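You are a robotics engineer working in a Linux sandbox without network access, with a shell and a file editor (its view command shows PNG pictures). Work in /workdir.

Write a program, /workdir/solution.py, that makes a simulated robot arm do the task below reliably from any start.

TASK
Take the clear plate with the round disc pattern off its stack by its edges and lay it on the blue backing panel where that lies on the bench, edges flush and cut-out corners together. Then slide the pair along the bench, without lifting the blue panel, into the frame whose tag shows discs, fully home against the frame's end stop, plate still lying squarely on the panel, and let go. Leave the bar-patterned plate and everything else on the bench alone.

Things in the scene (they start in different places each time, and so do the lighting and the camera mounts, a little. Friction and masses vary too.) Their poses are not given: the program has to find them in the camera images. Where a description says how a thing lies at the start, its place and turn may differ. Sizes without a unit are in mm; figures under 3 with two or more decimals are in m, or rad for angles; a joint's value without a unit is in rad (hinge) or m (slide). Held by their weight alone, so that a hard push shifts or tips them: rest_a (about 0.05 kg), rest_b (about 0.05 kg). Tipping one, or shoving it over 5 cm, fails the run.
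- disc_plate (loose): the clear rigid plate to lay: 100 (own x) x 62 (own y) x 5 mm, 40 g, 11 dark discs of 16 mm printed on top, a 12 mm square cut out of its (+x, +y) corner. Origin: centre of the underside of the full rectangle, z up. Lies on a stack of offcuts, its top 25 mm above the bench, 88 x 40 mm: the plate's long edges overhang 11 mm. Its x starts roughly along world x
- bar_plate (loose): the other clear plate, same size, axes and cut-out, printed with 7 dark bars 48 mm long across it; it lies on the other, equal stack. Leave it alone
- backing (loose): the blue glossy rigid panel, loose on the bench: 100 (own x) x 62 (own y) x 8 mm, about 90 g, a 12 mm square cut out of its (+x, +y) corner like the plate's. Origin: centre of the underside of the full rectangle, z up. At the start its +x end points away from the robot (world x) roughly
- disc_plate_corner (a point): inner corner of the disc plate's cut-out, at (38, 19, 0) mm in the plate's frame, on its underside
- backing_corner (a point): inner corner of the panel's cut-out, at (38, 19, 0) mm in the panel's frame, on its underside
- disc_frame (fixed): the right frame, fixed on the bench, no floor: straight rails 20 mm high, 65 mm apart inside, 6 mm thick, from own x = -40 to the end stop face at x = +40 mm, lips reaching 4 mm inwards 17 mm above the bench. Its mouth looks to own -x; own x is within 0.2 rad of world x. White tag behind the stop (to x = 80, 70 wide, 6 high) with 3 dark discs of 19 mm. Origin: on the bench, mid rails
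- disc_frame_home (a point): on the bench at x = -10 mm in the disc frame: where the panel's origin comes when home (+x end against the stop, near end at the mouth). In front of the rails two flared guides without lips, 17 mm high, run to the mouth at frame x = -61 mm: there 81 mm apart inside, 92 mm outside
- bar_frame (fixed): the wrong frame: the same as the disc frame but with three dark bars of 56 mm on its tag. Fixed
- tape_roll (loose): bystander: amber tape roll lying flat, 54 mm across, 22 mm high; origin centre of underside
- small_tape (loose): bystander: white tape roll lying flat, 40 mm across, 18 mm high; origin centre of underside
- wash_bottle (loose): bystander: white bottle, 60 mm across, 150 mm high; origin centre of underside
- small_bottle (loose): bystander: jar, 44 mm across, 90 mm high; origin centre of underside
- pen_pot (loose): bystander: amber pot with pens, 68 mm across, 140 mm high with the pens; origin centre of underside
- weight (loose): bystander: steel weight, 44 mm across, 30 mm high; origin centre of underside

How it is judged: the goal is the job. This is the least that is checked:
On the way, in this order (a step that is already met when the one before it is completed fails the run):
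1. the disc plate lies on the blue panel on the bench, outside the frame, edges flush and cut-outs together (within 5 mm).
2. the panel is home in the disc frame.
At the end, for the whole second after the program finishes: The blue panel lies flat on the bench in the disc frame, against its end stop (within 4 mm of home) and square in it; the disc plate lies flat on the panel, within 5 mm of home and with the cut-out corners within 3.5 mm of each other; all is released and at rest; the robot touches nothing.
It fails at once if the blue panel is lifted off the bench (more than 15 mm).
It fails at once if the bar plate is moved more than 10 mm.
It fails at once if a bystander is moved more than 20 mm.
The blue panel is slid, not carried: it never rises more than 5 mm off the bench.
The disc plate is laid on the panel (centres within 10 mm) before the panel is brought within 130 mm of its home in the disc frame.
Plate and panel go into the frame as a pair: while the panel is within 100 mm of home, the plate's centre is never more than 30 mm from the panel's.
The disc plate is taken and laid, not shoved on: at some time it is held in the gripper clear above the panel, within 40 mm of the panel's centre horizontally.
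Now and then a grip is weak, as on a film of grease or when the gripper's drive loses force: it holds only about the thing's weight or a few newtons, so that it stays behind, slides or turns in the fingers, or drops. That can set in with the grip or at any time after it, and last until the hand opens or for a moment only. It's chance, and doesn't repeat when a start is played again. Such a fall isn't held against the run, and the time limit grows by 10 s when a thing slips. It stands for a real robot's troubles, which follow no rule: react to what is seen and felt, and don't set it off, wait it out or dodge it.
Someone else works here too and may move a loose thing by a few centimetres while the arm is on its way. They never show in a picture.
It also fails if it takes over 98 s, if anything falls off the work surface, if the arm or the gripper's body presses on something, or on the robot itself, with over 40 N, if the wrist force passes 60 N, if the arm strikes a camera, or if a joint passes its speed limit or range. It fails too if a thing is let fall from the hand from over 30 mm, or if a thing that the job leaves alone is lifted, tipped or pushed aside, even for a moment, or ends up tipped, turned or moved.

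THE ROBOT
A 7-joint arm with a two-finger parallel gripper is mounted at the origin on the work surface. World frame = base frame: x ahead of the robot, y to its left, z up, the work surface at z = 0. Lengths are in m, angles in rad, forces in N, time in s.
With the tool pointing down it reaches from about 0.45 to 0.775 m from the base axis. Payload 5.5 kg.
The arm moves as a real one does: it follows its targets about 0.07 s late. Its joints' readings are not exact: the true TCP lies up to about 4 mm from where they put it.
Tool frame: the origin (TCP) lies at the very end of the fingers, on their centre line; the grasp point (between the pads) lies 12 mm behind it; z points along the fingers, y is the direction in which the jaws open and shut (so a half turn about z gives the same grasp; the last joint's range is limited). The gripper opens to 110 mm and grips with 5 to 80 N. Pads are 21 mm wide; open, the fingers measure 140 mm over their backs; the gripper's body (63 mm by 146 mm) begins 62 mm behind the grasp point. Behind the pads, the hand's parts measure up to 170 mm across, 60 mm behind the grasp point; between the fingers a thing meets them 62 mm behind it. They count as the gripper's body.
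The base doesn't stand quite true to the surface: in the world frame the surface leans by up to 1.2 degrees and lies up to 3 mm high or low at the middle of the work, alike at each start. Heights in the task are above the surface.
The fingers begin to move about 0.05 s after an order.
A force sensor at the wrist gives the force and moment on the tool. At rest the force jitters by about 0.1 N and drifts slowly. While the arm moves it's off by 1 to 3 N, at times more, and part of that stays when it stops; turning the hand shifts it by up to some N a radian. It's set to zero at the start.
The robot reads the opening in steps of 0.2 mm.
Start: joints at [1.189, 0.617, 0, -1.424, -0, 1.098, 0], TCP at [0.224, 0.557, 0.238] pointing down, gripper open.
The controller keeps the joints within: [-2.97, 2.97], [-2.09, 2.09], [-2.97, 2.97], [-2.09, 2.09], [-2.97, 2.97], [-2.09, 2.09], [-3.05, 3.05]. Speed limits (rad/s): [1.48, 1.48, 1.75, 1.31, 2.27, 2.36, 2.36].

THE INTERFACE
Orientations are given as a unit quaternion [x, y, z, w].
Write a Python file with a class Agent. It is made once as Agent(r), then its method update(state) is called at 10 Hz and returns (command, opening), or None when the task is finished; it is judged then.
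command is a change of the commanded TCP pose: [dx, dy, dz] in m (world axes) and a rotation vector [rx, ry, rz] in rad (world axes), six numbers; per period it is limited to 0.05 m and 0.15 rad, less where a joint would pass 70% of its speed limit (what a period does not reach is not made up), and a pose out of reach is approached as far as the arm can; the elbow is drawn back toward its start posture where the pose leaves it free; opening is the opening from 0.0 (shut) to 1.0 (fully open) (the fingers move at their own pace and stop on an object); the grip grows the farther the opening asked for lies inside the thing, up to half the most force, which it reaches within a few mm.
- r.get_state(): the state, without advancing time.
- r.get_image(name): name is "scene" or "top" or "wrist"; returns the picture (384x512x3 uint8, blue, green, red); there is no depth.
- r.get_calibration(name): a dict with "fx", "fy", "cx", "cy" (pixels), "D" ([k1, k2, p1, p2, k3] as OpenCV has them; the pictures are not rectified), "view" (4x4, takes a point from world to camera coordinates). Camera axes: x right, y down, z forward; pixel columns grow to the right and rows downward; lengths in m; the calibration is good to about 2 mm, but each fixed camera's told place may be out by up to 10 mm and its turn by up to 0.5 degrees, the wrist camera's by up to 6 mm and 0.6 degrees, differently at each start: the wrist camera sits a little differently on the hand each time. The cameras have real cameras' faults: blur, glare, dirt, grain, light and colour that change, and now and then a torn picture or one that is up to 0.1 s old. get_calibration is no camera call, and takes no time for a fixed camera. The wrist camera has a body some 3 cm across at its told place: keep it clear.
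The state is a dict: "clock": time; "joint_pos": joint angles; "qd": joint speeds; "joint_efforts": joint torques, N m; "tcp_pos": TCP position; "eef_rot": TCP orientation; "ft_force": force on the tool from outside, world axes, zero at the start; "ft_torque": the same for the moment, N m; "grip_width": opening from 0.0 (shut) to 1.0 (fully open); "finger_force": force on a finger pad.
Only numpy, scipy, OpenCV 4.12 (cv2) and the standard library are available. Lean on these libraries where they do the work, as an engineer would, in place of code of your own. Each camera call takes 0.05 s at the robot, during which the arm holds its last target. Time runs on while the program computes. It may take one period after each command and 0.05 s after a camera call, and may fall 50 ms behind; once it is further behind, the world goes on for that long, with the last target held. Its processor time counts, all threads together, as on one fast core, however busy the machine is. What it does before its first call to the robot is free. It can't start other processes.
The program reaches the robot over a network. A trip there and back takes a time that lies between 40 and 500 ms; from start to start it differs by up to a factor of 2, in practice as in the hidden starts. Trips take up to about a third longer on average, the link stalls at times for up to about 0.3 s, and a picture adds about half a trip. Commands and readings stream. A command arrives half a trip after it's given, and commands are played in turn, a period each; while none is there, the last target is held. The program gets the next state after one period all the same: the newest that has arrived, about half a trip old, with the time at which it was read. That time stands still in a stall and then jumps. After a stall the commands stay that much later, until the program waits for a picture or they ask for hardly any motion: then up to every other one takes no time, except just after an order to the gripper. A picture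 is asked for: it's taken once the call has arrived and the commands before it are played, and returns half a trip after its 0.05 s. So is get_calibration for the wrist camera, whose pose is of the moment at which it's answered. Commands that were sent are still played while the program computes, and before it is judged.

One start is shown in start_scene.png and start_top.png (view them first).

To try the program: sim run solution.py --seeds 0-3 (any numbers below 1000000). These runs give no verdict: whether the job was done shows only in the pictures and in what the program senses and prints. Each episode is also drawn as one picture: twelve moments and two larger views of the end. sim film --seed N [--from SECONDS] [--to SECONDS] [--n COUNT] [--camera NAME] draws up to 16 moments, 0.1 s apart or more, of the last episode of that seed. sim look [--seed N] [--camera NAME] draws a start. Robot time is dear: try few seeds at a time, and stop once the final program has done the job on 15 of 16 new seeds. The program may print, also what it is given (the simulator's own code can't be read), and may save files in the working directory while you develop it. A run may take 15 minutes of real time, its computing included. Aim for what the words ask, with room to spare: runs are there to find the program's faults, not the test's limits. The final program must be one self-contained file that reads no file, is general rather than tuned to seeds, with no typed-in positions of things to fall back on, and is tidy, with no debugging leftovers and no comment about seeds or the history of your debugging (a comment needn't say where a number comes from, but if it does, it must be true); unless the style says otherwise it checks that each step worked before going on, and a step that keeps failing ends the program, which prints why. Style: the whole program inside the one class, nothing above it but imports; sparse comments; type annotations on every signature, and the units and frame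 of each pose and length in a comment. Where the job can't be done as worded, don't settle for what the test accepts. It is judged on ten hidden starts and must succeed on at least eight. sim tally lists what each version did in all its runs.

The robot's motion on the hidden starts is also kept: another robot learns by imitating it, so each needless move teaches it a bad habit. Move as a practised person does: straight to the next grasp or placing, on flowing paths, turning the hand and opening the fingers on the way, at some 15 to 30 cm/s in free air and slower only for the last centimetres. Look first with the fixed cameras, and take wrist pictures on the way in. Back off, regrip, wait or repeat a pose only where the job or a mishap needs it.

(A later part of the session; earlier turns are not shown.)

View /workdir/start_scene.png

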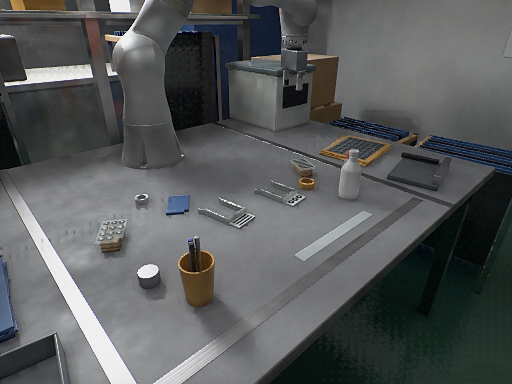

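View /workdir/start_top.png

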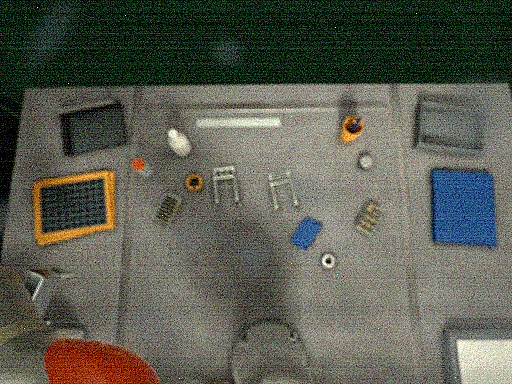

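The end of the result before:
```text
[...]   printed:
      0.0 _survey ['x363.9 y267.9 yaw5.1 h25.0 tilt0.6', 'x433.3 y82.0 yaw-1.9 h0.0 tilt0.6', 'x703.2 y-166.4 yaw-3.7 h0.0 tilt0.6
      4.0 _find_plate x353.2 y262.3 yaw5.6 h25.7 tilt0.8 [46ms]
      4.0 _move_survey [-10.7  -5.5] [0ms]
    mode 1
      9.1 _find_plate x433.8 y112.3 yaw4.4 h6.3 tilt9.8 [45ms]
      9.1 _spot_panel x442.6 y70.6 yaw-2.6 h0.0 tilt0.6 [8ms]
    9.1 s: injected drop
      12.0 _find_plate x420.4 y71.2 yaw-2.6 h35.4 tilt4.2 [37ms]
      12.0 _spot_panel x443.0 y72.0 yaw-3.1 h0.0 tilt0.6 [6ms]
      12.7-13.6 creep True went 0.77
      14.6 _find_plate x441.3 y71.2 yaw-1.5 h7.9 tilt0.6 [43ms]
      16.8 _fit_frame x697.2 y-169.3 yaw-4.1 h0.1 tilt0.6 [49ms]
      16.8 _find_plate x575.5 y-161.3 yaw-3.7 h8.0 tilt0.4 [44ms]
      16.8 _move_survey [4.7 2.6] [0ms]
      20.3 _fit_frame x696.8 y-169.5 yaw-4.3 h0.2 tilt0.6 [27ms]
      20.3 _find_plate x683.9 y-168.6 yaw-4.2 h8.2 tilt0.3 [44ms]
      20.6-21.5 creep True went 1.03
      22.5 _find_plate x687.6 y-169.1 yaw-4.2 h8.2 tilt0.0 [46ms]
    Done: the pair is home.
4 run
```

```bash
cd /workdir; wc -l solution.py; awk 'length>125' solution.py | wc -l; sed -n 1,420p solution.py
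```

```bash
cd /workdir; sed -n '421,$p' solution.py | head -c 29500
```

```text
1018 solution.py
17
from __future__ import annotations

from itertools import permutations, product
from typing import Any, Callable, Generator, NamedTuple, Optional, Sequence

import cv2
import numpy as np
from scipy.fft import irfft2, rfft2
from scipy.interpolate import BPoly, BSpline, interp1d
from scipy.optimize import least_squares
from scipy.spatial import cKDTree
from scipy.spatial.distance import cdist
from scipy.spatial.transform import Rotation


class Agent:
    """Lays the disc plate on the blue panel and slides the pair home into the disc frame.

    Lengths are in m, angles in rad, forces in N. A pose is a 4x4 matrix in the world frame
    unless noted; a place is (x, y, yaw) on the bench, in the world frame. The hand's own frame
    has its origin at the TCP, z pointing up the fingers and x towards the wrist camera, so
    that its axes are those of the thing it holds.
    """

    class Failure(Exception):
        pass

    class Shot(NamedTuple):
        image: np.ndarray  # white-balanced BGR, float
        hand: np.ndarray  # hand pose, world frame
        width: float  # opening, m

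    Steps = Generator[tuple[np.ndarray, float], None, Any]

    PERIOD = 0.1  # s
    TRIES = 4
    TOOL = np.diag([-1.0, 1.0, -1.0, 1.0])  # tool frame in the hand frame

    # Plate and panel: m, own frame
    WIDTH, HALF_LENGTH, PLATE_TOP, PANEL_TOP, STACK_TOP = 0.062, 0.050, 0.005, 0.008, 0.025
    OUTLINE = np.array([(-50, -31), (50, -31), (50, 19), (38, 19), (38, 31), (-50, 31)]) / 1e3
    DOTS = np.array([(x, y, 5.5) for x in (-36, -12, 12, 32) for y in (-18.5, 0, 18.5)][:-1]) / 1e3
    # Frame: m, own frame; RAIL and GUIDE are the top faces on the +y side
    HOME, MOUTH, THROAT = -0.010, -0.061, -0.040
    RAIL = np.array([(-40, 28.5), (40, 28.5), (40, 38.5), (-40, 38.5)]) / 1e3
    GUIDE = np.array([(-61.5, 40.4), (-40, 32.5), (-40, 37.8), (-59.7, 45.1)]) / 1e3
    # Hand: m, hand frame; openings in m
    FULL_OPEN, PAD, FINGER = 0.110, 0.0105, 0.015
    TRAVEL_OPEN, STRADDLE, LOOSE, LIGHT_GRIP, FIRM_GRIP, PUSH_OPEN = 0.086, 0.074, 0.068, 0.0613, 0.058, 0.028
    TIP_HEIGHT = 0.004  # m above the bench: fingertips while sliding and pushing
    MIN_REACH = 0.413  # m from the base axis
    # Area searched with the fixed cameras: centre in m, world frame; cell size in m; cells along y and x
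    AREA, CELL, AREA_CELLS, NEAR_CELLS = (0.56, 0.0), 0.002, (540, 360), (160, 160)
    YAWS, FRAME_YAWS = np.linspace(-0.9, 0.9, 19), np.linspace(-0.25, 0.25, 11)

    def __init__(self, r: Any) -> None:
        self.r = r
        self.templates = self._make_templates()
        self.state = r.get_state()
        self.hand = self._measured()  # commanded hand pose, world frame
        self.width = self.FULL_OPEN  # commanded opening, m
        # Bench height (m, world frame) at the middle of the area, its slopes in x and y, and their covariance
        self.bench = np.array([0.0, 0.0, 0.010])
        self.bench_cov = np.diag([0.003, 0.002, 0.002]) ** 2
        self.grip = -0.015  # where the pair is held, m along its own x
        self.steps = self._job()

    def update(self, state: dict) -> Optional[tuple[np.ndarray, float]]:
        self.state = state
        return next(self.steps, None)

    # ------------------------------------------------------------------ the job

    def _job(self) -> Steps:
        try:
            self._survey()
            yield from self._reach_stack()
            yield from self._retry(self._lay_plate, "the plate could not be laid flush on the panel")
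            yield from self._retry(self._slide_pair, "the pair could not be slid into the frame's mouth")
            yield from self._retry(self._push_home, "the pair could not be pushed home")
            print("Done: the pair is home.")
        except self.Failure as why:
            print(f"Stopped: {why}")
            if self.width == self.LIGHT_GRIP:
                yield from self._let_go()

    def _retry(self, step: Callable[[], Steps], why: str) -> Steps:
        """Runs a step until it reports no trouble."""
        for _ in range(self.TRIES):
            trouble = yield from step()
            if not trouble:
                return
            print(f"{self.state['clock']:.1f} s: {trouble}")
        raise self.Failure(why)

    def _reach_stack(self) -> Steps:
        """Swings round the base to just above the plate, calibrates the wrist camera and finds the plate."""
        goal = self._on_bench(self._place(self.plate), 0.060)
        polar = np.array([(np.hypot(*p[:2]), np.arctan2(p[1], p[0]), p[2]) for p in (self.hand[:3, 3], goal[:3, 3])])
        radius, angle, z = self._bezier([polar[0], np.r_[polar[1, :2], 0.8 * polar[0, 2]], polar[1]]).T
        self.width = self.TRAVEL_OPEN
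        yield from self._follow(np.c_[radius * np.cos(angle), radius * np.sin(angle), z], self._turn(goal), 0.30)
        first = self.shot
        yield from self._look()
        self._calibrate([first, self.shot])
        yield from self._seek_plate()

        self.stacks.sort(key=lambda stack: np.linalg.norm(stack[:2, 3] - self.plate[:2, 3]))
        miss = self.plate[:2, 3] - self.stacks[0][:2, 3]
        if np.linalg.norm(miss) < 0.025:  # no more than the top camera can be out
            self._move_survey(miss)
            self.panel = self.panel_spot
        self.stacks[0] = self.plate
        if abs(self._height(self.plate) - self.STACK_TOP) < 0.008:
            self._note_bench(self.plate, self.STACK_TOP, 0.0008)

    def _lay_plate(self) -> Steps:
        trouble = (yield from self._take_plate()) or (yield from self._carry_plate()) or (yield from self._set_down())
        if trouble:
            yield from self._let_go()
            yield from self._seek_plate()
            # The fingers need room beside the plate, so measure what it has come to lie near.
            if self._gap(self.plate, self.panel) < 0.10:
                self.panel = self._spot_panel()
            near = min(self.frame, self.bar_frame, key=lambda frame: self._gap(frame, self.plate))
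            seen = self._fit_frame(near, 0.012) if self._gap(near, self.plate) < 0.14 else None
            if seen is not None:
                self._move_survey(seen[:2, 3] - near[:2, 3])
        return trouble

    def _seek_plate(self) -> Steps:
        """Finds the plate in the newest picture or, failing that, from higher up."""
        spots = [self.plate, self.plate, *self.stacks]
        plate = self._find_plate(self.plate)
        for _ in range(2 * len(spots)):
            if plate is not None and self._height(self.hand) < 0.10:
                self.plate = plate
                return
            if plate is not None:
                view = self._on_bench(self._place(plate), self._height(plate) + 0.040)
                yield from self._move(view, 0.25, [np.r_[view[:2, 3], self.hand[2, 3]]])
            elif spots:
                plate = spots.pop(0)
                view = self._on_bench(self._place(plate), 0.130)
                yield from self._move(view, 0.25, [np.r_[self.hand[:2, 3], view[2, 3]]])
            else:
                break
            yield from self._look()
            plate = self._find_plate(plate)
        raise self.Failure("the disc plate is not to be seen")

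    def _take_plate(self) -> Steps:
        """Grips the plate across its middle, or beside it if a finger would land on something there."""
        level = self._on_bench(self._place(self.plate), self._height(self.plate))
        lean = Rotation.from_matrix(level[:3, :3].T @ self.plate[:3, :3]).as_rotvec()
        if np.linalg.norm(lean) < 0.04:
            self.plate, lean = level, 0 * lean
        options = []
        for x, y in product((0.0, -0.02, 0.02, -0.04, 0.04), (0.0, -0.0045, 0.0045)):
            grasp = level @ self._nudge(np.r_[0, 0, 0, np.clip(lean, -0.1, 0.1)])
            edges = self._apply(self.plate, np.array([(x, -self.WIDTH / 2, 0), (x, self.WIDTH / 2, 0)]))
            grasp[:3, 3] = edges.mean(axis=0)
            grasp = grasp @ self._shift(y=y, z=self._apply(np.linalg.inv(grasp), edges)[:, 2].min() + 0.0005)
            rise = max(0.0, 0.0013 - self._headroom(grasp, self.STRADDLE))
            options.append((rise + 0.03 * abs(x) + 0.1 * abs(y), rise, self._shift(z=rise) @ grasp))
            if rise == 0:
                break
        _, rise, grasp = min(options, key=lambda option: option[0])
        if rise > 0.005:
            raise self.Failure("the plate lies where the fingers cannot get at its edges")
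        above = (grasp @ self._shift(z=0.028))[:3, 3]
        self.width = self.STRADDLE
        yield from self._move(grasp, 0.15, [above, above])
        yield from self._close(self.FIRM_GRIP)
        return None if self._holding() else "the fingers missed the plate"

    def _carry_plate(self) -> Steps:
        """Brings the plate over the panel, a little short so that the panel's far end shows, and measures both."""
        self.held = np.linalg.inv(self.hand) @ self.plate  # plate pose, hand frame
        for attempt in range(self.TRIES):
            hover = self._on_bench(self._place(self.panel @ self._shift(-0.022)), 0.036 + 0.012 * attempt)
            hover = hover @ np.linalg.inv(self._pose(self._place(self.held)))
            carry = max(self.hand[2, 3] + 0.030, hover[2, 3] + 0.025)
            via = [np.r_[self.hand[:2, 3], carry]] * 2 + [np.r_[hover[:2, 3], carry]]
            dropped = yield from self._move(hover, 0.25, [] if attempt else via, lambda: not self._holding())
            if not dropped:
                yield from self._look()
            if not self._holding():
                self.plate = self._on_bench(self._place(self._measured()), self.PANEL_TOP)
                return "the plate slipped from the fingers"
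            plate = self._find_plate(self.hand @ self.held)
            if plate is not None:
                self.held = np.linalg.inv(self.hand) @ plate
            self.panel = self._spot_panel()
            panel = self._fit_panel(self.panel, self.hand @ self.held)
            if panel is not None and (plate is not None or attempt > 0):
                self._anchor_survey(panel)
                self.panel = panel
                return None
        raise self.Failure("the blue panel is not to be seen")

    def _set_down(self) -> Steps:
        """Lowers the plate until it is felt on the panel, grips the two together and checks that they are flush."""
        yaw, pitch, roll = Rotation.from_matrix(self.held[:3, :3]).as_euler("ZYX") * (1, *[self._tilt(self.held) > 0.04] * 2)
        held = self._pose((*self.held[:2, 3], yaw), self.held[2, 3]) @ self._nudge(np.array([0, 0, 0, 0, pitch, 0]))
        self.plate = self._on_bench(self._place(self.panel), self.PANEL_TOP)
        goal = self.plate @ np.linalg.inv(held)
        # How far (m) a fingertip or the lower edge of a plate gripped askew juts below
        jut = max(self.PANEL_TOP - self._height(goal) + self.PAD * abs(pitch), abs(roll) * self.WIDTH / 2)
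        goal[2, 3] += 0.0009 + jut
        rest, above = self.state["ft_force"], goal[:3, 3] + (0, 0, 0.015)
        if (yield from self._move(goal, 0.12, [above, above], lambda: not self._holding())):
            return "the plate slipped from the fingers"
        # In a weak grip the landing is not felt; the picture below tells all the same.
        felt = yield from self._creep(np.array([0, 0, -1.0]), 0.0025 + jut, 0.0006, rest)
        if felt and jut < 0.0003 and abs(self._height(self.hand @ held) - self.PANEL_TOP) < 0.002:
            self._note_bench(self.hand @ held, self.PANEL_TOP, 0.0004)

        yield from self._grip_pair()
        for _ in range(2):
            yield from self._look()
            if self._see_pair(0.003):
                return None
        return "the plate does not lie flush"

    def _grip_pair(self) -> Steps:
        """Closes lightly on plate and panel together, which also squares their long edges."""
        options = []
        for x in (-0.015, 0.0, 0.015):
            grip = self._on_bench(self._place(self.panel), self.TIP_HEIGHT) @ self._shift(x)
            room = self._headroom(grip, self.LOOSE + 0.002) > 0 and np.hypot(*grip[:2, 3]) > self.MIN_REACH
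            self.grip = x
            at_mouth = self._clearance(self._place(self.frame @ self._shift(self.MOUTH - self.HALF_LENGTH))[None], self._obstacles())
            options.append((room, min(at_mouth.min(), 0.005), -x))
        self.grip = -max(options)[2]
        grip = self._on_bench(self._place(self.panel), self.TIP_HEIGHT) @ self._shift(self.grip)
        high = self.hand[2, 3] - grip[2, 3] > 0.012
        self.width = self.STRADDLE if high else self.LOOSE
        yield from self._hold(1)
        yield from self._move(grip, 0.12, [np.r_[grip[:2, 3], self.hand[2, 3]]] * (2 if high else 1))
        self.width = self.LIGHT_GRIP
        yield from self._hold(1)

    def _slide_pair(self) -> Steps:
        trouble = (yield from self._approach_mouth()) or (yield from self._slide(self._plan_slide(), 0.08))
        if trouble:
            yield from self._let_go()
            self.panel = self._spot_panel()
            if self._see_pair(0.004):
                yield from self._grip_pair()
                yield from self._look()
                self._see_pair(0.004)
            else:
                yield from self._seek_plate()
                yield from self._retry(self._lay_plate, "the plate could not be laid on the panel again")
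        return trouble

    def _approach_mouth(self) -> Steps:
        """Slides the pair to just before the mouth and measures frame and pair there."""
        route = self._plan_slide()
        noses = self._in_frame(route + self.HALF_LENGTH * np.c_[np.cos(route[:, 2]), np.sin(route[:, 2]), 0 * route[:, 2]])
        away = np.hypot(np.minimum(noses[:, 0] - self.MOUTH, 0), noses[:, 1])
        close = (away < 0.008) | (away < 0.06) & (self._clearance(route, self._walls(self.frame)).min(axis=1) < 0.006)
        done, stop = 0, np.argmax(close)
        for _ in range(3):
            trouble = (yield from self._slide(route[done:stop + 1], 0.20)) if stop > done else None
            if trouble:
                return trouble
            yield from self._look()
            frame = self._fit_frame(self.frame, 0.016)
            if frame is not None and self._see_pair(0.004):
                self._move_survey(frame[:2, 3] - self.frame[:2, 3])
                self.frame = frame
                grip = (np.linalg.inv(self.panel) @ self.hand)[0, 3]
                slid, self.grip = abs(grip - self.grip) > 0.010, grip
                return "the pair slid in the fingers" if slid else None
            done, stop = stop, stop + np.argmax(np.linalg.norm(noses[stop:, :2] - noses[stop, :2], axis=1) > 0.006)
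        return "frame and pair are not seen at the mouth"

    def _slide(self, route: np.ndarray, speed: float) -> Steps:
        """Takes the gripped pair through a row of places at up to speed (m/s), following the bench."""
        grip = np.linalg.inv(self._on_bench(route[0], 0.0)) @ self.hand
        poses = np.array([self._on_bench(place, 0.0) @ grip for place in route])
        rest = self.state["ft_force"]
        stopped = yield from self._follow(poses[:, :3, 3], Rotation.from_matrix(poses[:, :3, :3]), speed,
                                          lambda: not self._holding() or self._load(rest) > 25)
        self.panel = self.plate = self._on_bench(self._place(self.hand @ np.linalg.inv(grip)), 0.0)
        return "the pair slipped or met something on the way" if stopped else None

    def _push_home(self) -> Steps:
        """Pushes plate and panel together by their near ends, since the fingers do not fit the frame."""
        def pusher(x: float) -> np.ndarray:
            # Hand pose with the fingers against the near end of a pair centred at x (m, frame's frame)
            return self._on_bench(self._place(self.frame @ self._shift(x - self.HALF_LENGTH - self.PAD)), self.TIP_HEIGHT)

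        if self.width == self.LIGHT_GRIP:
            self.width = self.LOOSE
            yield from self._hold(1)
            yield from self._move(self.hand @ self._shift(-self.grip - self.HALF_LENGTH - self.PAD - 0.005), 0.15)
            self.width = self.PUSH_OPEN
            yield from self._hold(2)
        else:
            behind = pusher(self._in_frame(self._place(self.panel)[None])[0, 0] - 0.006)
            yield from self._move(behind, 0.12, [np.r_[behind[:2, 3], self.hand[2, 3]]] * 2)

        rest, touched = self.state["ft_force"], False
        if not (yield from self._move(pusher(self.HOME - 0.004), 0.10, stop=lambda: self._load(rest) > 15)):
            yield from self._look()
            frame = self._fit_frame(self.frame, 0.004)
            plate = self._find_plate(self.frame @ self._shift(self.HOME, z=self.PANEL_TOP))
            self.frame = self.frame if frame is None else frame
            left = (np.linalg.inv(self.hand) @ pusher(self.HOME))[0, 3]
            if plate is not None:
                left = min(left, self._gap(plate, self.frame @ self._shift(self.HOME)))
            rest = self.state["ft_force"]
            if left > 0.0015:
                yield from self._move(self.hand @ self._shift(left - 0.0008), 0.03)
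            touched = yield from self._creep(self.frame[:3, 0], 0.004, 0.0008, rest)

        expected = self.hand @ self._shift(self.PAD + self.HALF_LENGTH, z=self.PANEL_TOP - self.TIP_HEIGHT)
        yield from self._move(self.hand @ self._shift(-0.008, z=0.050), 0.15, [(self.hand @ self._shift(-0.008))[:3, 3]])
        for _ in range(3):
            yield from self._look()
            plate = self._find_plate(expected)
            if plate is not None and self._on_panel(plate):
                self.panel = self._on_bench(self._place(plate), 0.0)
                miss = self._gap(plate, self.frame @ self._shift(self.HOME))
                return None if touched and miss < 0.003 else f"the pair is {miss * 1e3:.1f} mm from home, end stop felt: {touched}"
        raise self.Failure("the plate is not seen lying on the panel in the frame")

    def _let_go(self) -> Steps:
        """After a mishap: opens, rises over where the plate should be and takes a new picture."""
        low = self._height(self.hand) < 0.02
        self.width = self.LOOSE if low else self.TRAVEL_OPEN
        yield from self._hold(2)
        view = self._on_bench(self._place(self.plate), 0.055 if low else 0.085)
        yield from self._move(view, 0.20, [np.r_[self.hand[:2, 3], view[2, 3]]] * 2)
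        self.width = self.TRAVEL_OPEN
        yield from self._look()

    # ------------------------------------------------------------------ motion

    def _command(self, hand: np.ndarray) -> tuple[np.ndarray, float]:
        turn = Rotation.from_matrix(hand[:3, :3] @ self.hand[:3, :3].T).as_rotvec()
        step = np.r_[hand[:3, 3] - self.hand[:3, 3], turn]
        self.hand = hand
        return step, self.width / self.FULL_OPEN

    def _hold(self, periods: int) -> Steps:
        for _ in range(periods):
            yield self._command(self.hand)

    def _close(self, width: float) -> Steps:
        self.width = width
        for _ in range(12):
            yield self._command(self.hand)
            if self._opening() < self.WIDTH + 0.0006 and self.state["finger_force"] > 1.0:
                return

    def _move(self, goal: np.ndarray, speed: float, via: Sequence[np.ndarray] = (),
              stop: Optional[Callable[[], bool]] = None) -> Steps:
        """Moves on a curve drawn towards the via points (m, world frame); True if stopped early."""
        points = self._bezier([self.hand[:3, 3], *via, goal[:3, 3]])
        return (yield from self._follow(points, self._turn(goal), speed, stop))

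    def _turn(self, goal: np.ndarray) -> Rotation:
        """Hand orientations along a move, done turning before its last stretch."""
        start = Rotation.from_matrix(self.hand[:3, :3])
        share = np.minimum(np.linspace(0, 1.3, 100), 1.0)[:, None]
        turn = (Rotation.from_matrix(goal[:3, :3]) * start.inv()).as_rotvec()
        return Rotation.from_rotvec(share ** 2 * (3 - 2 * share) * turn) * start

    @staticmethod
    def _bezier(controls: Sequence[np.ndarray], count: int = 100) -> np.ndarray:
        return BPoly(np.array(controls)[:, None], [0, 1])(np.linspace(0, 1, count))

    def _follow(self, points: np.ndarray, turns: Rotation, speed: float,
                stop: Optional[Callable[[], bool]] = None) -> Steps:
        """Runs through hand positions (m, world frame) and orientations at up to speed (m/s)."""
        accel, turn_rate, elbow_rate = 0.6, 0.9, 0.8  # m/s^2, rad/s, rad/s
        points = points.copy()
        points[:, :2] *= np.maximum(1, (self.MIN_REACH - 0.002) / np.hypot(*points[:, :2].T))[:, None]
        turned = (turns * turns[0].inv()).as_rotvec()
        legs = np.diff(np.c_[points, 0.1 * turned], axis=0)
        length = np.linalg.norm(legs, axis=1) + 1e-9
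        # Elbow angle from the shoulder-to-wrist distance, for links of 0.42 and 0.40 m
        reach = np.linalg.norm(points + (0, 0, -0.076), axis=1)
        elbow = np.arccos(np.clip((reach ** 2 - 0.3364) / 0.336, -1, 1))
        least = np.max([length / speed, np.linalg.norm(legs[:, 3:], axis=1) / (0.1 * turn_rate),
                        np.abs(np.diff(elbow)) / elbow_rate], axis=0)
        bend = np.linalg.norm(np.diff(legs / length[:, None], axis=0), axis=1) / length[1:] + 1e-9
        v = np.r_[0, np.minimum((length / least)[1:], np.sqrt(1.5 * accel / bend)), 0]
        for i in range(len(length)):
            v[i + 1] = min(v[i + 1], np.sqrt(v[i] ** 2 + 2 * accel * length[i]))
        for i in reversed(range(len(length))):
            v[i] = min(v[i], np.sqrt(v[i + 1] ** 2 + 2 * 0.7 * accel * length[i]))
        times = np.r_[0, np.cumsum(2 * length / np.maximum(v[1:] + v[:-1], np.minimum(np.sqrt(accel * length), length / least)))]
        ticks = np.linspace(0, times[-1], int(np.ceil(times[-1] / self.PERIOD)) + 1)
        ticks = np.r_[ticks, times[-1]]
        rows = interp1d(times, np.c_[points, turned], axis=0)(ticks)
        for row in (rows[:-1] + rows[1:]) / 2:
            if stop and stop():
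                return True
            hand = self._shift(*row[:3])
            hand[:3, :3] = (Rotation.from_rotvec(row[3:]) * turns[0]).as_matrix()
            yield self._command(hand)
        return False

    def _creep(self, direction: np.ndarray, limit: float, lead: float, rest: np.ndarray) -> Steps:
        """Advances along a world direction by at most limit (m) until it is resisted; True if so.

        The arm is stiff and its readings are late, so the target is never more than lead (m) ahead of the last reading.
        """
        start, sent = self.hand, 0.0
        for _ in range(60):
            done = (self.state["tcp_pos"] - start[:3, 3]) @ direction
            if done > -0.003 and (rest - self.state["ft_force"]) @ direction > 4.0:
                yield self._command(self._shift(*(done - 0.0005) * direction) @ start)
                return True
            if done > limit:
```

```text
                break
            sent = max(sent, min(sent + lead / 2, done + lead))
            yield self._command(self._shift(*sent * direction) @ start)
        return False

    def _measured(self) -> np.ndarray:
        tool = self._shift(*self.state["tcp_pos"])
        tool[:3, :3] = Rotation.from_quat(self.state["eef_rot"]).as_matrix()
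        return tool @ self.TOOL

    def _opening(self) -> float:
        return self.state["grip_width"] * self.FULL_OPEN

    def _holding(self) -> bool:
        error = self._opening() - self.WIDTH
        return -0.002 < error < 0.004 and (self.state["finger_force"] > 0.5 or error > -0.0004)

    def _load(self, rest: np.ndarray) -> float:
        return float(np.linalg.norm(self.state["ft_force"] - rest))

    # ------------------------------------------------------------------ poses and the bench

    @staticmethod
    def _shift(x: float = 0.0, y: float = 0.0, z: float = 0.0) -> np.ndarray:
        pose = np.eye(4)
        pose[:3, 3] = x, y, z
        return pose

    def _nudge(self, params: np.ndarray) -> np.ndarray:
        """Pose from a shift (m) and a rotation vector (rad)."""
        pose = self._shift(*params[:3])
        pose[:3, :3] = cv2.Rodrigues(params[3:])[0]
        return pose

    def _pose(self, place: Sequence[float], z: float = 0.0) -> np.ndarray:
        pose = self._shift(place[0], place[1], z)
        c, s = np.cos(place[2]), np.sin(place[2])
        pose[:2, :2] = (c, -s), (s, c)
        return pose

    @staticmethod
    def _place(pose: np.ndarray) -> np.ndarray:
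        return np.array([pose[0, 3], pose[1, 3], np.arctan2(pose[1, 0], pose[0, 0])])

    @staticmethod
    def _tilt(pose: np.ndarray) -> float:
        return float(np.arccos(np.clip(pose[2, 2], -1, 1)))

    @staticmethod
    def _apply(pose: np.ndarray, points: np.ndarray) -> np.ndarray:
        return points @ pose[:3, :3].T + pose[:3, 3]

    def _on_bench(self, place: Sequence[float], height: float) -> np.ndarray:
        """Pose parallel to the bench at a place, height (m) above it."""
        pose = self._pose(place)
        pose[:3, :3] = Rotation.from_rotvec([self.bench[2], -self.bench[1], 0]).as_matrix() @ pose[:3, :3]
        pose[2, 3] = height - self._height(pose)
        return pose

    def _height(self, pose: np.ndarray) -> float:
        return pose[2, 3] - self.bench @ np.r_[1, pose[:2, 3] - self.AREA]

    def _note_bench(self, pose: np.ndarray, height: float, sigma: float) -> None:
        """Kalman update of the bench plane from a pose known to lie height +- sigma (m) above it."""
        row = np.r_[1, pose[:2, 3] - self.AREA]
        gain = self.bench_cov @ row / (row @ self.bench_cov @ row + sigma ** 2)
        self.bench = self.bench + gain * (self._height(pose) - height)
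        self.bench_cov = self.bench_cov - np.outer(gain, row @ self.bench_cov)

    def _in_frame(self, places: np.ndarray) -> np.ndarray:
        """Places expressed in the disc frame's frame."""
        origin = self._place(self.frame)
        return np.c_[(places[:, :2] - origin[:2]) @ self._pose(origin)[:2, :2], places[:, 2] - origin[2]]

    @staticmethod
    def _gap(a: np.ndarray, b: np.ndarray) -> float:
        """Distance (m) between two poses, seen from above."""
        return float(np.linalg.norm(a[:2, 3] - b[:2, 3]))

    def _on_panel(self, plate: np.ndarray) -> bool:
        return self._tilt(plate) < 0.06 and abs(self._height(plate) - self.PANEL_TOP) < 0.003

    # ------------------------------------------------------------------ planning the slide

    def _circles(self, pose: np.ndarray, centres: np.ndarray, radius: float, height: float) -> np.ndarray:
        """Circles (x, y, radius, height), m, world frame, from centres (m) in a thing's own frame."""
        return np.c_[centres @ pose[:2, :2].T + pose[:2, 3], np.tile((radius, height), (len(centres), 1))]

    def _walls(self, frame: np.ndarray) -> np.ndarray:
        side = np.r_[np.linspace((-0.059, 0.0425), (-0.039, 0.0355), 5), np.linspace((-0.033, 0.0355), (0.077, 0.0355), 19)]
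        ends = np.array(list(product((0.043, 0.077), np.linspace(-0.024, 0.024, 5))))
        return self._circles(frame, np.r_[side, side * (1, -1), ends], 0.003, 0.020)

    def _obstacles(self) -> np.ndarray:
        """All that stands on the bench but the disc frame, the disc plate and the panel, as circles."""
        stack, plate = (np.array(list(product(np.linspace(-x, x, 7), (-y, y)))) for x, y in ((0.035, 0.012), (0.040, 0.021)))
        return np.concatenate([self.others, self._walls(self.bar_frame),
                               *(self._circles(pose, stack, 0.010, self.STACK_TOP) for pose in self.stacks),
                               self._circles(self.stacks[1], plate, 0.011, self.STACK_TOP + self.PLATE_TOP)])

    def _headroom(self, hand: np.ndarray, width: float) -> float:
        """Least height (m) of the fingertips, opened to width (m), above what lies under them."""
        across = width / 2 + np.linspace(0, self.FINGER, 4)
        tips = self._apply(hand, np.array(list(product(np.linspace(-self.PAD, self.PAD, 5), np.r_[across, -across], [0]))))
        circles = np.r_[self._obstacles(), self._walls(self.frame)]
        under = (cdist(tips[:, :2], circles[:, :2]) < circles[:, 2] + 0.002) * circles[:, 3]
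        on_panel = (np.abs(self._apply(np.linalg.inv(self.panel), tips)[:, :2]) < self.OUTLINE.max(axis=0) + 0.002).all(axis=1)
        heights = np.array([self._height(self._shift(*tip)) for tip in tips])
        return float((heights - np.maximum(under.max(axis=1), on_panel * self.PANEL_TOP)).min())

    def _clearance(self, places: np.ndarray, circles: np.ndarray) -> np.ndarray:
        """Gap (m) between the gripped pair at each place and each circle."""
        local = (circles[:, 0] + 1j * circles[:, 1] - (places[:, 0] + 1j * places[:, 1])[:, None]) * np.exp(-1j * places[:, 2:])
        gaps = []
        for centre, half_x, half_y in ((-0.006, 0.044, 0.031), (-0.006j, 0.050, 0.025), (self.grip, self.PAD, 0.031 + self.FINGER)):
            dx, dy = np.abs(local.real - centre.real) - half_x, np.abs(local.imag - centre.imag) - half_y
            gaps.append(np.sqrt(np.maximum(dx, 0) ** 2 + np.maximum(dy, 0) ** 2) + np.minimum(np.maximum(dx, dy), 0))
        overhead = circles[:, 3] == self.STACK_TOP + self.PLATE_TOP  # the pair passes under the bar plate's rim
        return np.minimum(np.minimum(gaps[0], gaps[1]) + overhead, gaps[2]) - circles[:, 2]

    def _plan_slide(self) -> np.ndarray:
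        """Places from where the pair is to where it is let go, its far end between the guides."""
        def on_axis(x: float) -> np.ndarray:
            return self._place(self.frame @ self._shift(x))

        # Go past the throat only if the fingers need the room behind the pair.
        obstacles, stroke = self._obstacles(), 2 * self.PAD + 0.005
        for depth in np.linspace(self.THROAT - self.HALF_LENGTH - 0.002, self.MOUTH - self.PAD - self.grip - 0.004, 9):
            if (self._clearance(on_axis(depth - stroke)[None], obstacles).min() > 0.008
                    and np.hypot(*on_axis(depth - stroke - self.HALF_LENGTH + self.PAD)[:2]) > self.MIN_REACH):
                break
        start, goal = self._place(self.panel), on_axis(depth)
        span = np.linalg.norm(goal[:2] - start[:2])
        lead = on_axis(depth - min(0.5 * span, 0.06))
        plain = [start, (2 * start + lead) / 3, (start + 2 * lead) / 3, lead, (lead + goal) / 2, goal]
        if span < 0.05 and abs(start[2] - goal[2]) < 0.06 and abs(self._in_frame(start[None])[0, 1]) < 0.006:
            return self._bezier(plain)

        # Bend the plain curve by a spline, as little as keeps it clear and within reach.
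        spline = BSpline(np.r_[0, 0, 0, np.linspace(0, 1, 9), 1, 1, 1], np.eye(11), 3)
        circles = np.r_[obstacles, self._walls(self.frame)]
        circles = circles[self._clearance(self._bezier(plain, 20), circles).min(axis=0) < 0.11]
        coarse, fine = ((self._bezier(plain, n), spline(np.linspace(0, 1, n))[:, 1:-1]) for n in (50, 150))
        unit = np.array([1, 1, 20])  # a turn of 1 rad counts as 50 mm

        def bent(bends: np.ndarray, samples: tuple[np.ndarray, np.ndarray]) -> np.ndarray:
            return samples[0] + samples[1] @ bends.reshape(-1, 3) * unit

        def reach(places: np.ndarray) -> np.ndarray:
            return np.abs(places[:, 0] + 1j * places[:, 1] + self.grip * np.exp(1j * places[:, 2])) - self.MIN_REACH

        def cost(bends: np.ndarray) -> np.ndarray:
            places = bent(bends, coarse)
            gap = self._clearance(places, circles).min(axis=1)
            wanted = np.interp(np.linalg.norm(places[:, :2] - goal[:2], axis=1), (0, 0.025, 0.06), (0.001, 0.007, 0.014))
            change = np.pad(bends.reshape(-1, 3), ((1, 1), (0, 0)))
            return np.r_[0.3 * np.diff(change, axis=0).ravel(), np.diff(change, 2, axis=0).ravel(),
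                         2 * np.maximum(wanted - gap, 0), 20 * np.maximum(wanted / 3 - gap, 0), 20 * np.maximum(-reach(places), 0)]

        best, hump = None, np.sin(np.linspace(0, np.pi, 11))[1:-1, None]
        for back, turn in ((0, 0), (0, 1), (0.06, 0), (0.08, 1), (0.14, 1)):
            guess = hump * (-back, 0, 1.3 * turn * np.sign(goal[1] - start[1])) / unit
            fit = least_squares(cost, guess.ravel(), x_scale=0.01, max_nfev=30, ftol=3e-3)
            best = fit if best is None or fit.cost < best.cost else best
            route = bent(best.x, fine)
            if self._clearance(route, circles).min() > 0.001 and self._clearance(route, obstacles).min() > 0.004:
                break
        if self._clearance(route, circles).min() < -0.002 or reach(route).min() < -0.004:
            raise self.Failure("there is no free way along the bench into the frame")
        return route

    # ------------------------------------------------------------------ fixed cameras

    def _make_templates(self) -> dict[str, tuple[np.ndarray, float]]:
        """Top views of the things: their spectra for each yaw, and the size (m) of the detail that counts."""
        x, y = np.meshgrid(*[np.arange(-200, 201) * 0.0005] * 2)  # m, own frame

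        def box(cx: float, length: float, width: float) -> np.ndarray:
            return 1.0 * ((np.abs(x - cx) <= length / 2) & (np.abs(y) <= width / 2))

        def disc(diameter: float, cx: float = 0.0, cy: float = 0.0) -> np.ndarray:
            return 1.0 * (np.hypot(x - cx, y - cy) <= diameter / 2)

        def shape(corners: np.ndarray) -> np.ndarray:
            return cv2.fillPoly(np.zeros_like(x), [np.rint(corners / 0.0005 + 200).astype(np.int32)], 1.0)

        def bank(picture: np.ndarray, yaws: Sequence[float], detail: float,
                 cells: tuple[int, int] = self.AREA_CELLS) -> tuple[np.ndarray, float]:
            picture, spectra = cv2.GaussianBlur(picture.astype(np.float32), (0, 0), 2), []
            for yaw in yaws:
                warp = cv2.getRotationMatrix2D((200, 200), -np.degrees(yaw), 0.0005 / self.CELL)
                warp[:, 2] += np.array(cells[::-1]) // 2 - 200
                template = self._band(cv2.warpAffine(picture, warp, cells[::-1]), detail)
                spectra.append(rfft2(np.fft.ifftshift(template / (40 * np.linalg.norm(template)))).conj())
            return np.array(spectra), detail

        outline, tag = shape(self.OUTLINE), box(0.063, 0.034, 0.070)
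        side = shape(self.RAIL) + 0.5 * shape(self.GUIDE)
        discs = sum(disc(0.016, *dot[:2]) - 1.5 * disc(0.0064, *dot[:2]) for dot in self.DOTS)
        bars = sum(box(cx, 0.006, 0.048) for cx in np.linspace(-0.042, 0.030, 7))
        tag_discs = sum(disc(0.019, 0.063, cy) - disc(0.0076, 0.063, cy) for cy in (-0.0215, 0, 0.0215))
        tag_bars = sum(box(cx, 0.005, 0.056) for cx in (0.053, 0.063, 0.073))
        return {
            "panel": bank(outline, self.YAWS, 0.02),
            "panel_near": bank(outline, self.YAWS, 0.02, self.NEAR_CELLS),
            "stack": bank(box(0, 0.088, 0.040), self.YAWS, 0.015),
            "disc_plate": bank(0.3 * outline - discs, self.YAWS, 0.005),
            "bar_plate": bank(0.3 * outline - bars, self.YAWS, 0.005),
            "frame": bank(side + side[::-1] + box(0.043, 0.006, 0.077) + 0.5 * tag, self.FRAME_YAWS, 0.008),
            "disc_tag": bank(0.5 * tag - tag_discs, self.FRAME_YAWS[1::2], 0.005),
            "bar_tag": bank(0.5 * tag - tag_bars, self.FRAME_YAWS[1::2], 0.005),
            "small_tape": bank(disc(0.040) - 2 * disc(0.020), [0], 0.01),
            "tape_roll": bank(disc(0.054) - disc(0.028), [0], 0.01),
            "weight": bank(disc(0.044), [0], 0.01),
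        }

    def _picture(self, name: str) -> np.ndarray:
        image = self.r.get_image(name)
        smooth = cv2.medianBlur(image, 3)
        image = np.where(cv2.absdiff(image, smooth) > (25 if name == "wrist" else 70), smooth, image).astype(np.float32)
        if name == "wrist":  # undo the lens's colour fringing
            for channel, scale in ((0, 1.0015), (2, 0.9986)):
                zoom = cv2.getRotationMatrix2D((255.5, 191.5), 0, scale)
                image[..., channel] = cv2.warpAffine(image[..., channel], zoom, image.shape[1::-1], flags=cv2.INTER_CUBIC,
                                                     borderMode=cv2.BORDER_REPLICATE)
        sample = image[::6, ::6].reshape(-1, 3) + 1
        return image * np.median(sample[:, 1:2] / sample, axis=0).astype(np.float32)

    @staticmethod
    def _intrinsics(camera: dict) -> tuple[np.ndarray, np.ndarray]:
        matrix = np.array([[camera["fx"], 0, camera["cx"]], [0, camera["fy"], camera["cy"]], [0, 0, 1]])
        return matrix, np.asarray(camera["D"], float)

    def _rectify(self, image: np.ndarray, camera: dict, view: np.ndarray, cells: tuple[int, int],
                 cell: float = CELL) -> np.ndarray:
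        """Top view, at cell (m) a pixel, about the origin of the plane z = 0 of the frame that view takes to the camera."""
        to_plane = np.array([[cell, 0, -cell * (cells[1] // 2)], [0, cell, -cell * (cells[0] // 2)], [0, 0, 1]])
        maps = cv2.initUndistortRectifyMap(*self._intrinsics(camera), np.linalg.inv(view[:3, [0, 1, 3]] @ to_plane),
                                           np.eye(3), cells[::-1], cv2.CV_32FC1)
        return cv2.remap(image, *maps, cv2.INTER_CUBIC, borderMode=cv2.BORDER_REPLICATE)

    def _band(self, picture: np.ndarray, detail: float) -> np.ndarray:
        return cv2.GaussianBlur(picture, (0, 0), 0.6) - cv2.GaussianBlur(picture, (0, 0), detail / self.CELL)

    def _match(self, view: np.ndarray, name: str, floor: float) -> np.ndarray:
        """Likeness to a template for each yaw and cell; contrast below floor counts for less."""
        spectra, detail = self.templates[name]
        view = self._band(view, detail)
        return irfft2(spectra * rfft2(view / np.sqrt(cv2.blur(view ** 2, (31, 31)) + floor ** 2)))

    def _peak(self, scores: np.ndarray, yaws: np.ndarray, centre: Sequence[float]) -> np.ndarray:
        """The place of the best score, between cells; centre is the view's (m, world frame)."""
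        best = np.array(np.unravel_index(scores.argmax(), scores.shape))
        index = best.astype(float)
        for axis, step in enumerate(np.eye(3, dtype=int)):
            if 0 < best[axis] < scores.shape[axis] - 1:
                a, b, c = (scores[tuple(best + k * step)] for k in (-1, 0, 1))
                index[axis] += 0.5 * (c - a) / (2 * b - a - c + 1e-9)
        xy = (index[:0:-1] - np.array(scores.shape[:0:-1]) // 2) * self.CELL + centre
        return np.r_[xy, np.interp(index[0], np.arange(len(yaws)), yaws)]

    @staticmethod
    def _blueness(image: np.ndarray) -> np.ndarray:
        return (image[..., 0] - image[..., 2]) / (image[..., 0] + image[..., 2] + 20)

    def _survey(self) -> None:
        """Finds everything roughly: the top camera gives places, both cameras tell the patterns apart."""
        cameras = {name: self.r.get_calibration(name) for name in ("top", "scene", "wrist")}
        images = {"top": (self._picture("top") + self._picture("top")) / 2, "scene": self._picture("scene")}
        self.shot = self.Shot(self._picture("wrist"), self.hand, self._opening())
        self.wrist = cameras["wrist"]
        self.mount = np.linalg.inv(self.wrist["view"] @ self.hand)  # camera pose, hand frame
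        x, y = np.meshgrid(*(c + (np.arange(n) - n // 2) * self.CELL for c, n in zip(self.AREA, self.AREA_CELLS[::-1])))

        def view(name: str, height: float) -> np.ndarray:
            plane = cameras[name]["view"] @ self._on_bench((*self.AREA, 0), height)
            return np.maximum(self._rectify(images[name], cameras[name], plane, self.AREA_CELLS), 0)

        def light(name: str, height: float) -> np.ndarray:
            return np.log(view(name, height) @ np.full(3, 1 / 3, np.float32) + 20)

        def roughly(scores: np.ndarray, cells: int) -> np.ndarray:
            return np.array([cv2.dilate(s, np.ones((cells, cells), np.uint8)) for s in scores])

        def near(place: np.ndarray, radius: float) -> np.ndarray:
            return (x - place[0]) ** 2 + (y - place[1]) ** 2 < radius ** 2

        def tell_apart(discs: np.ndarray, bars: np.ndarray, yaws: np.ndarray) -> list[np.ndarray]:
            either = np.maximum(discs, bars) * free
            first = self._peak(either, yaws, self.AREA)
            second = self._peak(either * ~near(first, 0.09), yaws, self.AREA)
            lean = [discs[:, near(p, 0.015)].max() - bars[:, near(p, 0.015)].max() for p in (first, second)]
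            return [first, second] if lean[0] > lean[1] else [second, first]

        free = (np.hypot(x, y) > 0.3) & (np.hypot(x, y) < 0.85) & (x > 0.26) & (np.abs(y) < 0.5)
        panel = self._peak(self._match(self._blueness(view("top", self.PANEL_TOP)), "panel", 0.2) * free, self.YAWS, self.AREA)
        free &= ~near(panel, 0.05)

        shape = self._match(light("top", 0.018), "frame", 0.03)
        top, scene = light("top", 0.006), light("scene", 0.006)
        tags = [roughly(self._match(top, name, 0.03).max(axis=0, keepdims=True), 3)
                + roughly(self._match(scene, name, 0.05).max(axis=0, keepdims=True), 29) for name in ("disc_tag", "bar_tag")]
        frames = tell_apart(shape + 0.5 * tags[0], shape + 0.5 * tags[1], self.FRAME_YAWS)
        frames = [self._peak(shape * near(place, 0.015), self.FRAME_YAWS, self.AREA) for place in frames]
        for place in frames:
            free &= ~near(place, 0.06) & ~near(self._place(self._pose(place) @ self._shift(0.06)), 0.05)

        height = self.STACK_TOP + self.PLATE_TOP
        warmth = -self._blueness(view("top", height))
        wood = self._match(warmth, "stack", 0.02)
        top, scene = light("top", height), light("scene", height)
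        stacks = tell_apart(*(0.25 * wood + self._match(top, name, 0.02) + roughly(self._match(scene, name, 0.05), 29)
                              for name in ("disc_plate", "bar_plate")), self.YAWS)
        for place in stacks:
            free &= ~near(place, 0.05)

        # The tape roll looks much like the pen pot, so two such rings are taken.
        amber = self._match(warmth, "tape_roll", 0.2)
        circles = []
        for scores, radius, height in ((amber, 0.027, 0.022), (amber, 0.027, 0.022),
                                       (self._match(light("top", 0.018), "small_tape", 0.1), 0.020, 0.018),
                                       (self._match(top, "weight", 0.1), 0.022, 0.031)):
            place = self._peak(scores * free, np.zeros(1), self.AREA)
            circles.append((*place[:2], radius, height))
            free &= ~near(place, 0.045)

        self.others = np.array(circles)  # circles (x, y, radius, height), m, world frame
        self.stacks = [self._on_bench(place, self.STACK_TOP) for place in stacks]
        self.frame, self.bar_frame = (self._on_bench(place, 0.0) for place in frames)
        self.plate = self.stacks[0]
        self.panel = self.panel_spot = self._on_bench(panel, 0.0)
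        self.survey_shift = np.zeros(2)  # m, world frame

    def _anchor_survey(self, panel: np.ndarray) -> None:
        """Ties the survey to the panel's measured pose, unless the panel has been moved since."""
        miss = panel[:2, 3] - self.panel_spot[:2, 3]
        # A large miss that merely undoes the shift taken at the plate means that it was the plate that was moved.
        undoes = np.linalg.norm(self.survey_shift + miss) + 0.010 < np.linalg.norm(self.survey_shift) < 0.025
        if np.linalg.norm(miss) < 0.012 or undoes:
            self._move_survey(miss)

    def _move_survey(self, shift: np.ndarray) -> None:
        """Moves what the top camera saw by shift (m, world frame), to take out that camera's error."""
        self.survey_shift = self.survey_shift + shift
        self.others[:, :2] += shift
        self.frame, self.bar_frame, self.panel_spot, self.stacks[1] = (
            self._shift(*shift) @ pose for pose in (self.frame, self.bar_frame, self.panel_spot, self.stacks[1]))

    # ------------------------------------------------------------------ wrist camera

    def _look(self) -> Steps:
        """Takes a wrist picture once the arm has come to rest."""
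        yield from self._hold(1)
        image = self._picture("wrist")
        self.state = self.r.get_state()
        if np.abs(self.state["qd"]).max() < 0.01 and 0.001 < np.linalg.norm((self._measured() - self.hand)[:3, 3]) < 0.02:
            self.hand = self._measured()  # a command was not reached, and is not made up
        self.shot = self.Shot(image, self.hand, max(self._opening(), self.width))

    def _view(self, shot: Shot) -> np.ndarray:
        return np.linalg.inv(shot.hand @ self.mount)

    def _project(self, view: np.ndarray, points: np.ndarray) -> np.ndarray:
        """Pixels of points (m) in the frame that view takes to the wrist camera."""
        seen = self._apply(view, points.reshape(-1, 3))
        pixels = cv2.projectPoints(seen, np.zeros(3), np.zeros(3), *self._intrinsics(self.wrist))[0]
        return pixels.reshape(*points.shape[:-1], 2)

    def _open_view(self, shot: Shot, plate: Optional[np.ndarray] = None) -> np.ndarray:
        """Mask of the pixels not hidden by the hand or by the print of a plate (pose in the world frame)."""
        hidden = np.zeros(shot.image.shape[:2], np.uint8)
        boxes = [product((-self.PAD, self.PAD), (s * shot.width / 2, s * (shot.width / 2 + self.FINGER)), (0, 0.06)) for s in (-1, 1)]
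        boxes.append(product((0.023,), (-0.03, 0.03), (0.074,)))
        parts = [self._project(np.linalg.inv(self.mount), np.array(list(box))) for box in boxes]
        hidden[int(parts[-1][:, 1].min()):] = 1
        if plate is not None:
            angle = np.linspace(0, 2 * np.pi, 16)
            parts += list(self._project(self._view(shot) @ plate, self.DOTS[:, None] + 0.008 * np.c_[np.cos(angle), np.sin(angle), 0 * angle]))
        for part in parts:
            cv2.fillConvexPoly(hidden, cv2.convexHull(np.rint(part).astype(np.int32)), 1)
        hidden[[0, -1]] = hidden[:, [0, -1]] = 1
        return cv2.dilate(hidden, np.ones((7, 7), np.uint8)) == 0

    @staticmethod
    def _edge_points(edges: Sequence, spacing: float) -> np.ndarray:
        """Points every spacing (m) along edges, each paired with a second that gives the direction."""
        points = []
        for a, b in np.array(edges, float):
            count = max(int(np.linalg.norm(b - a) / spacing), 3)
            points += [(a + t * (b - a), a + (t + 0.01) * (b - a)) for t in np.arange(1, count) / count]
        return np.array(points)

    @staticmethod
    def _gradients(channels: np.ndarray, shot: Shot, mask: Any = True) -> np.ndarray:
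        """Structure tensor (xx, xy, yy) of some channels, relative to the brightness of the shot around."""
        smooth = cv2.GaussianBlur(channels, (0, 0), 0.9)
        gx, gy = (np.atleast_3d(cv2.Sobel(smooth, -1, *order, scale=1 / 8)) for order in ((1, 0), (0, 1)))
        tensor = np.dstack([np.einsum("ijk,ijk->ij", a, b) for a, b in ((gx, gx), (gx, gy), (gy, gy))])
        return tensor * (mask / (cv2.blur(shot.image[..., 1], (41, 41)) + 20) ** 2)[..., None]

    @staticmethod
    def _within(mask: np.ndarray, pixels: np.ndarray) -> np.ndarray:
        index = np.clip(pixels, 0, np.array(mask.shape[::-1]) - 1).astype(int)
        return mask[index[..., 1], index[..., 0]]

    def _fit_edges(self, tensor: np.ndarray, pixels: Callable[[np.ndarray], np.ndarray],
                   sigma: Sequence[float], grid: Sequence[np.ndarray] = ()) -> tuple[np.ndarray, np.ndarray]:
        """Parameters, of prior spread sigma, that lay projected edge points on the picture's edges.

        The grid of starts is searched first. Also returns how far (pixels) each point is from its edge.
        """
        sigma, power = np.array(sigma), tensor[::4, ::4, 0] + tensor[::4, ::4, 2]
        faint = max(0.008, 2 * np.sqrt(np.median(power)))

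        def linearise(params: np.ndarray) -> tuple[np.ndarray, np.ndarray, np.ndarray]:
            at = pixels(params)
            normal = (at[:, 1] - at[:, 0])[:, ::-1] * (1, -1)
            slopes = np.stack([(pixels(params + step)[:, 0] - at[:, 0]) / 1e-5 for step in 1e-5 * np.eye(len(params))], axis=2)
            return at[:, 0], normal / np.linalg.norm(normal, axis=1, keepdims=True), slopes

        def strength(at: np.ndarray, normal: np.ndarray) -> np.ndarray:
            xx, xy, yy = np.moveaxis(cv2.remap(tensor, at.astype(np.float32), None, cv2.INTER_LINEAR), 2, 0)
            nx, ny = normal.T.astype(np.float32)
            return np.sqrt(np.maximum(xx * nx ** 2 + 2 * xy * nx * ny + yy * ny ** 2, 0))

        starts = np.zeros((np.prod([len(axis) for axis in grid], dtype=int), len(sigma)), np.float32)
        starts[:, :len(grid)] = list(product(*grid))
        at, normal, slopes = (part[::2].astype(np.float32) for part in linearise(0 * sigma))
        found = strength(at + (starts @ slopes.reshape(-1, len(sigma)).T).reshape(len(starts), -1, 2), normal)
        params = starts[(found / (found + 0.04)).sum(axis=1).argmax()].astype(float)

        for reach in (4, 3, 2):
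            at, normal, slopes = linearise(params)
            offsets = np.arange(-reach, reach + 1)
            profile = strength(at + offsets[:, None, None] * normal, normal)
            k = profile[1:-1].argmax(axis=0) + 1
            a, b, c = (profile[k + d, np.arange(len(k))] for d in (-1, 0, 1))
            real = (b >= np.maximum(a, c)) & (np.minimum(a, c) > 0) & (b > faint)
            miss = offsets[k] + real * 0.5 * (c - a) / np.maximum(2 * b - a - c, 1e-9)
            rows = np.einsum("ni,nij->nj", normal, slopes)
            step = 0 * sigma
            for _ in range(5):
                weight = real * b / (b + 0.04) / (1 + ((miss - rows @ step) / (0.25 * reach)) ** 2)
                step = np.linalg.solve(rows.T * weight @ rows + np.diag(sigma ** -2), rows.T @ (weight * miss) - params / sigma ** 2)
            params = params + step
        return params, np.where(real, np.abs(miss - rows @ step), np.inf)

    def _calibrate(self, shots: list[Shot]) -> None:
        """Corrects the camera's pose on the hand from the edges of the fingers."""
        def mount(params: np.ndarray) -> np.ndarray:
            pose = self._shift(*params[:3]) @ self.mount
            pose[:3, :3] = Rotation.from_rotvec(params[3:]).as_matrix() @ pose[:3, :3]
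            return pose

        def fingers(width: float) -> np.ndarray:
            x, face, back = self.PAD, width / 2, width / 2 + self.FINGER
            edges = np.array([((x, face, 0), (-x, face, 0)), ((-x, face, 0), (-x, face, 0.024)), ((x, face, 0), (x, back, 0)),
                              ((x, back, 0), (x, back, 0.044)), ((x, face + 0.003, 0), (x, face + 0.003, 0.024))])
            return self._edge_points(np.r_[edges, edges * (1, -1, 1)], 0.002)

        def pixels(params: np.ndarray) -> np.ndarray:
            view = np.linalg.inv(mount(params))
            return np.concatenate([self._project(view, p) + (0, i * len(shots[0].image)) for i, p in enumerate(points)])

        points = [fingers(shot.width) for shot in shots]
        tensor = np.vstack([self._gradients(shot.image, shot) for shot in shots])
        span = np.linspace(-0.007, 0.007, 15)
        params, misses = self._fit_edges(tensor, pixels, [0.004] * 3 + [0.004] * 3, [span] * 3)
        if (misses < 1).mean() < 0.3:
            raise self.Failure("the fingers are not seen, so the wrist camera cannot be calibrated")
        self.mount = mount(params)

    def _find_dots(self, shot: Shot, plane: np.ndarray) -> np.ndarray:
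        """Bright dots in dark rings, as (x, y) in m in the frame of the plane on which they are expected."""
        cell, cells = 0.0006, 500
        green = self._rectify(shot.image[..., 1], self.wrist, self._view(shot) @ plane, (cells, cells), cell)
        ring = np.abs(np.hypot(*np.mgrid[-10:11, -10:11]) - 0.0056 / cell) < 0.6
        ground = cv2.dilate(cv2.GaussianBlur(green, (0, 0), 1), ring.astype(np.uint8))
        core = cv2.GaussianBlur(green, (0, 0), 2.5)
        lift = cv2.GaussianBlur(np.maximum(core - ground, 0) / (np.abs(core) + 20), (0, 0), 2)
        rows, cols = np.nonzero((lift == cv2.dilate(lift, np.ones((15, 15), np.uint8))) & (lift > 0.01))
        best = np.argsort(-lift[rows, cols])[:24]
        return (np.c_[cols, rows][best] - cells // 2) * cell

    def _find_plate(self, e
```

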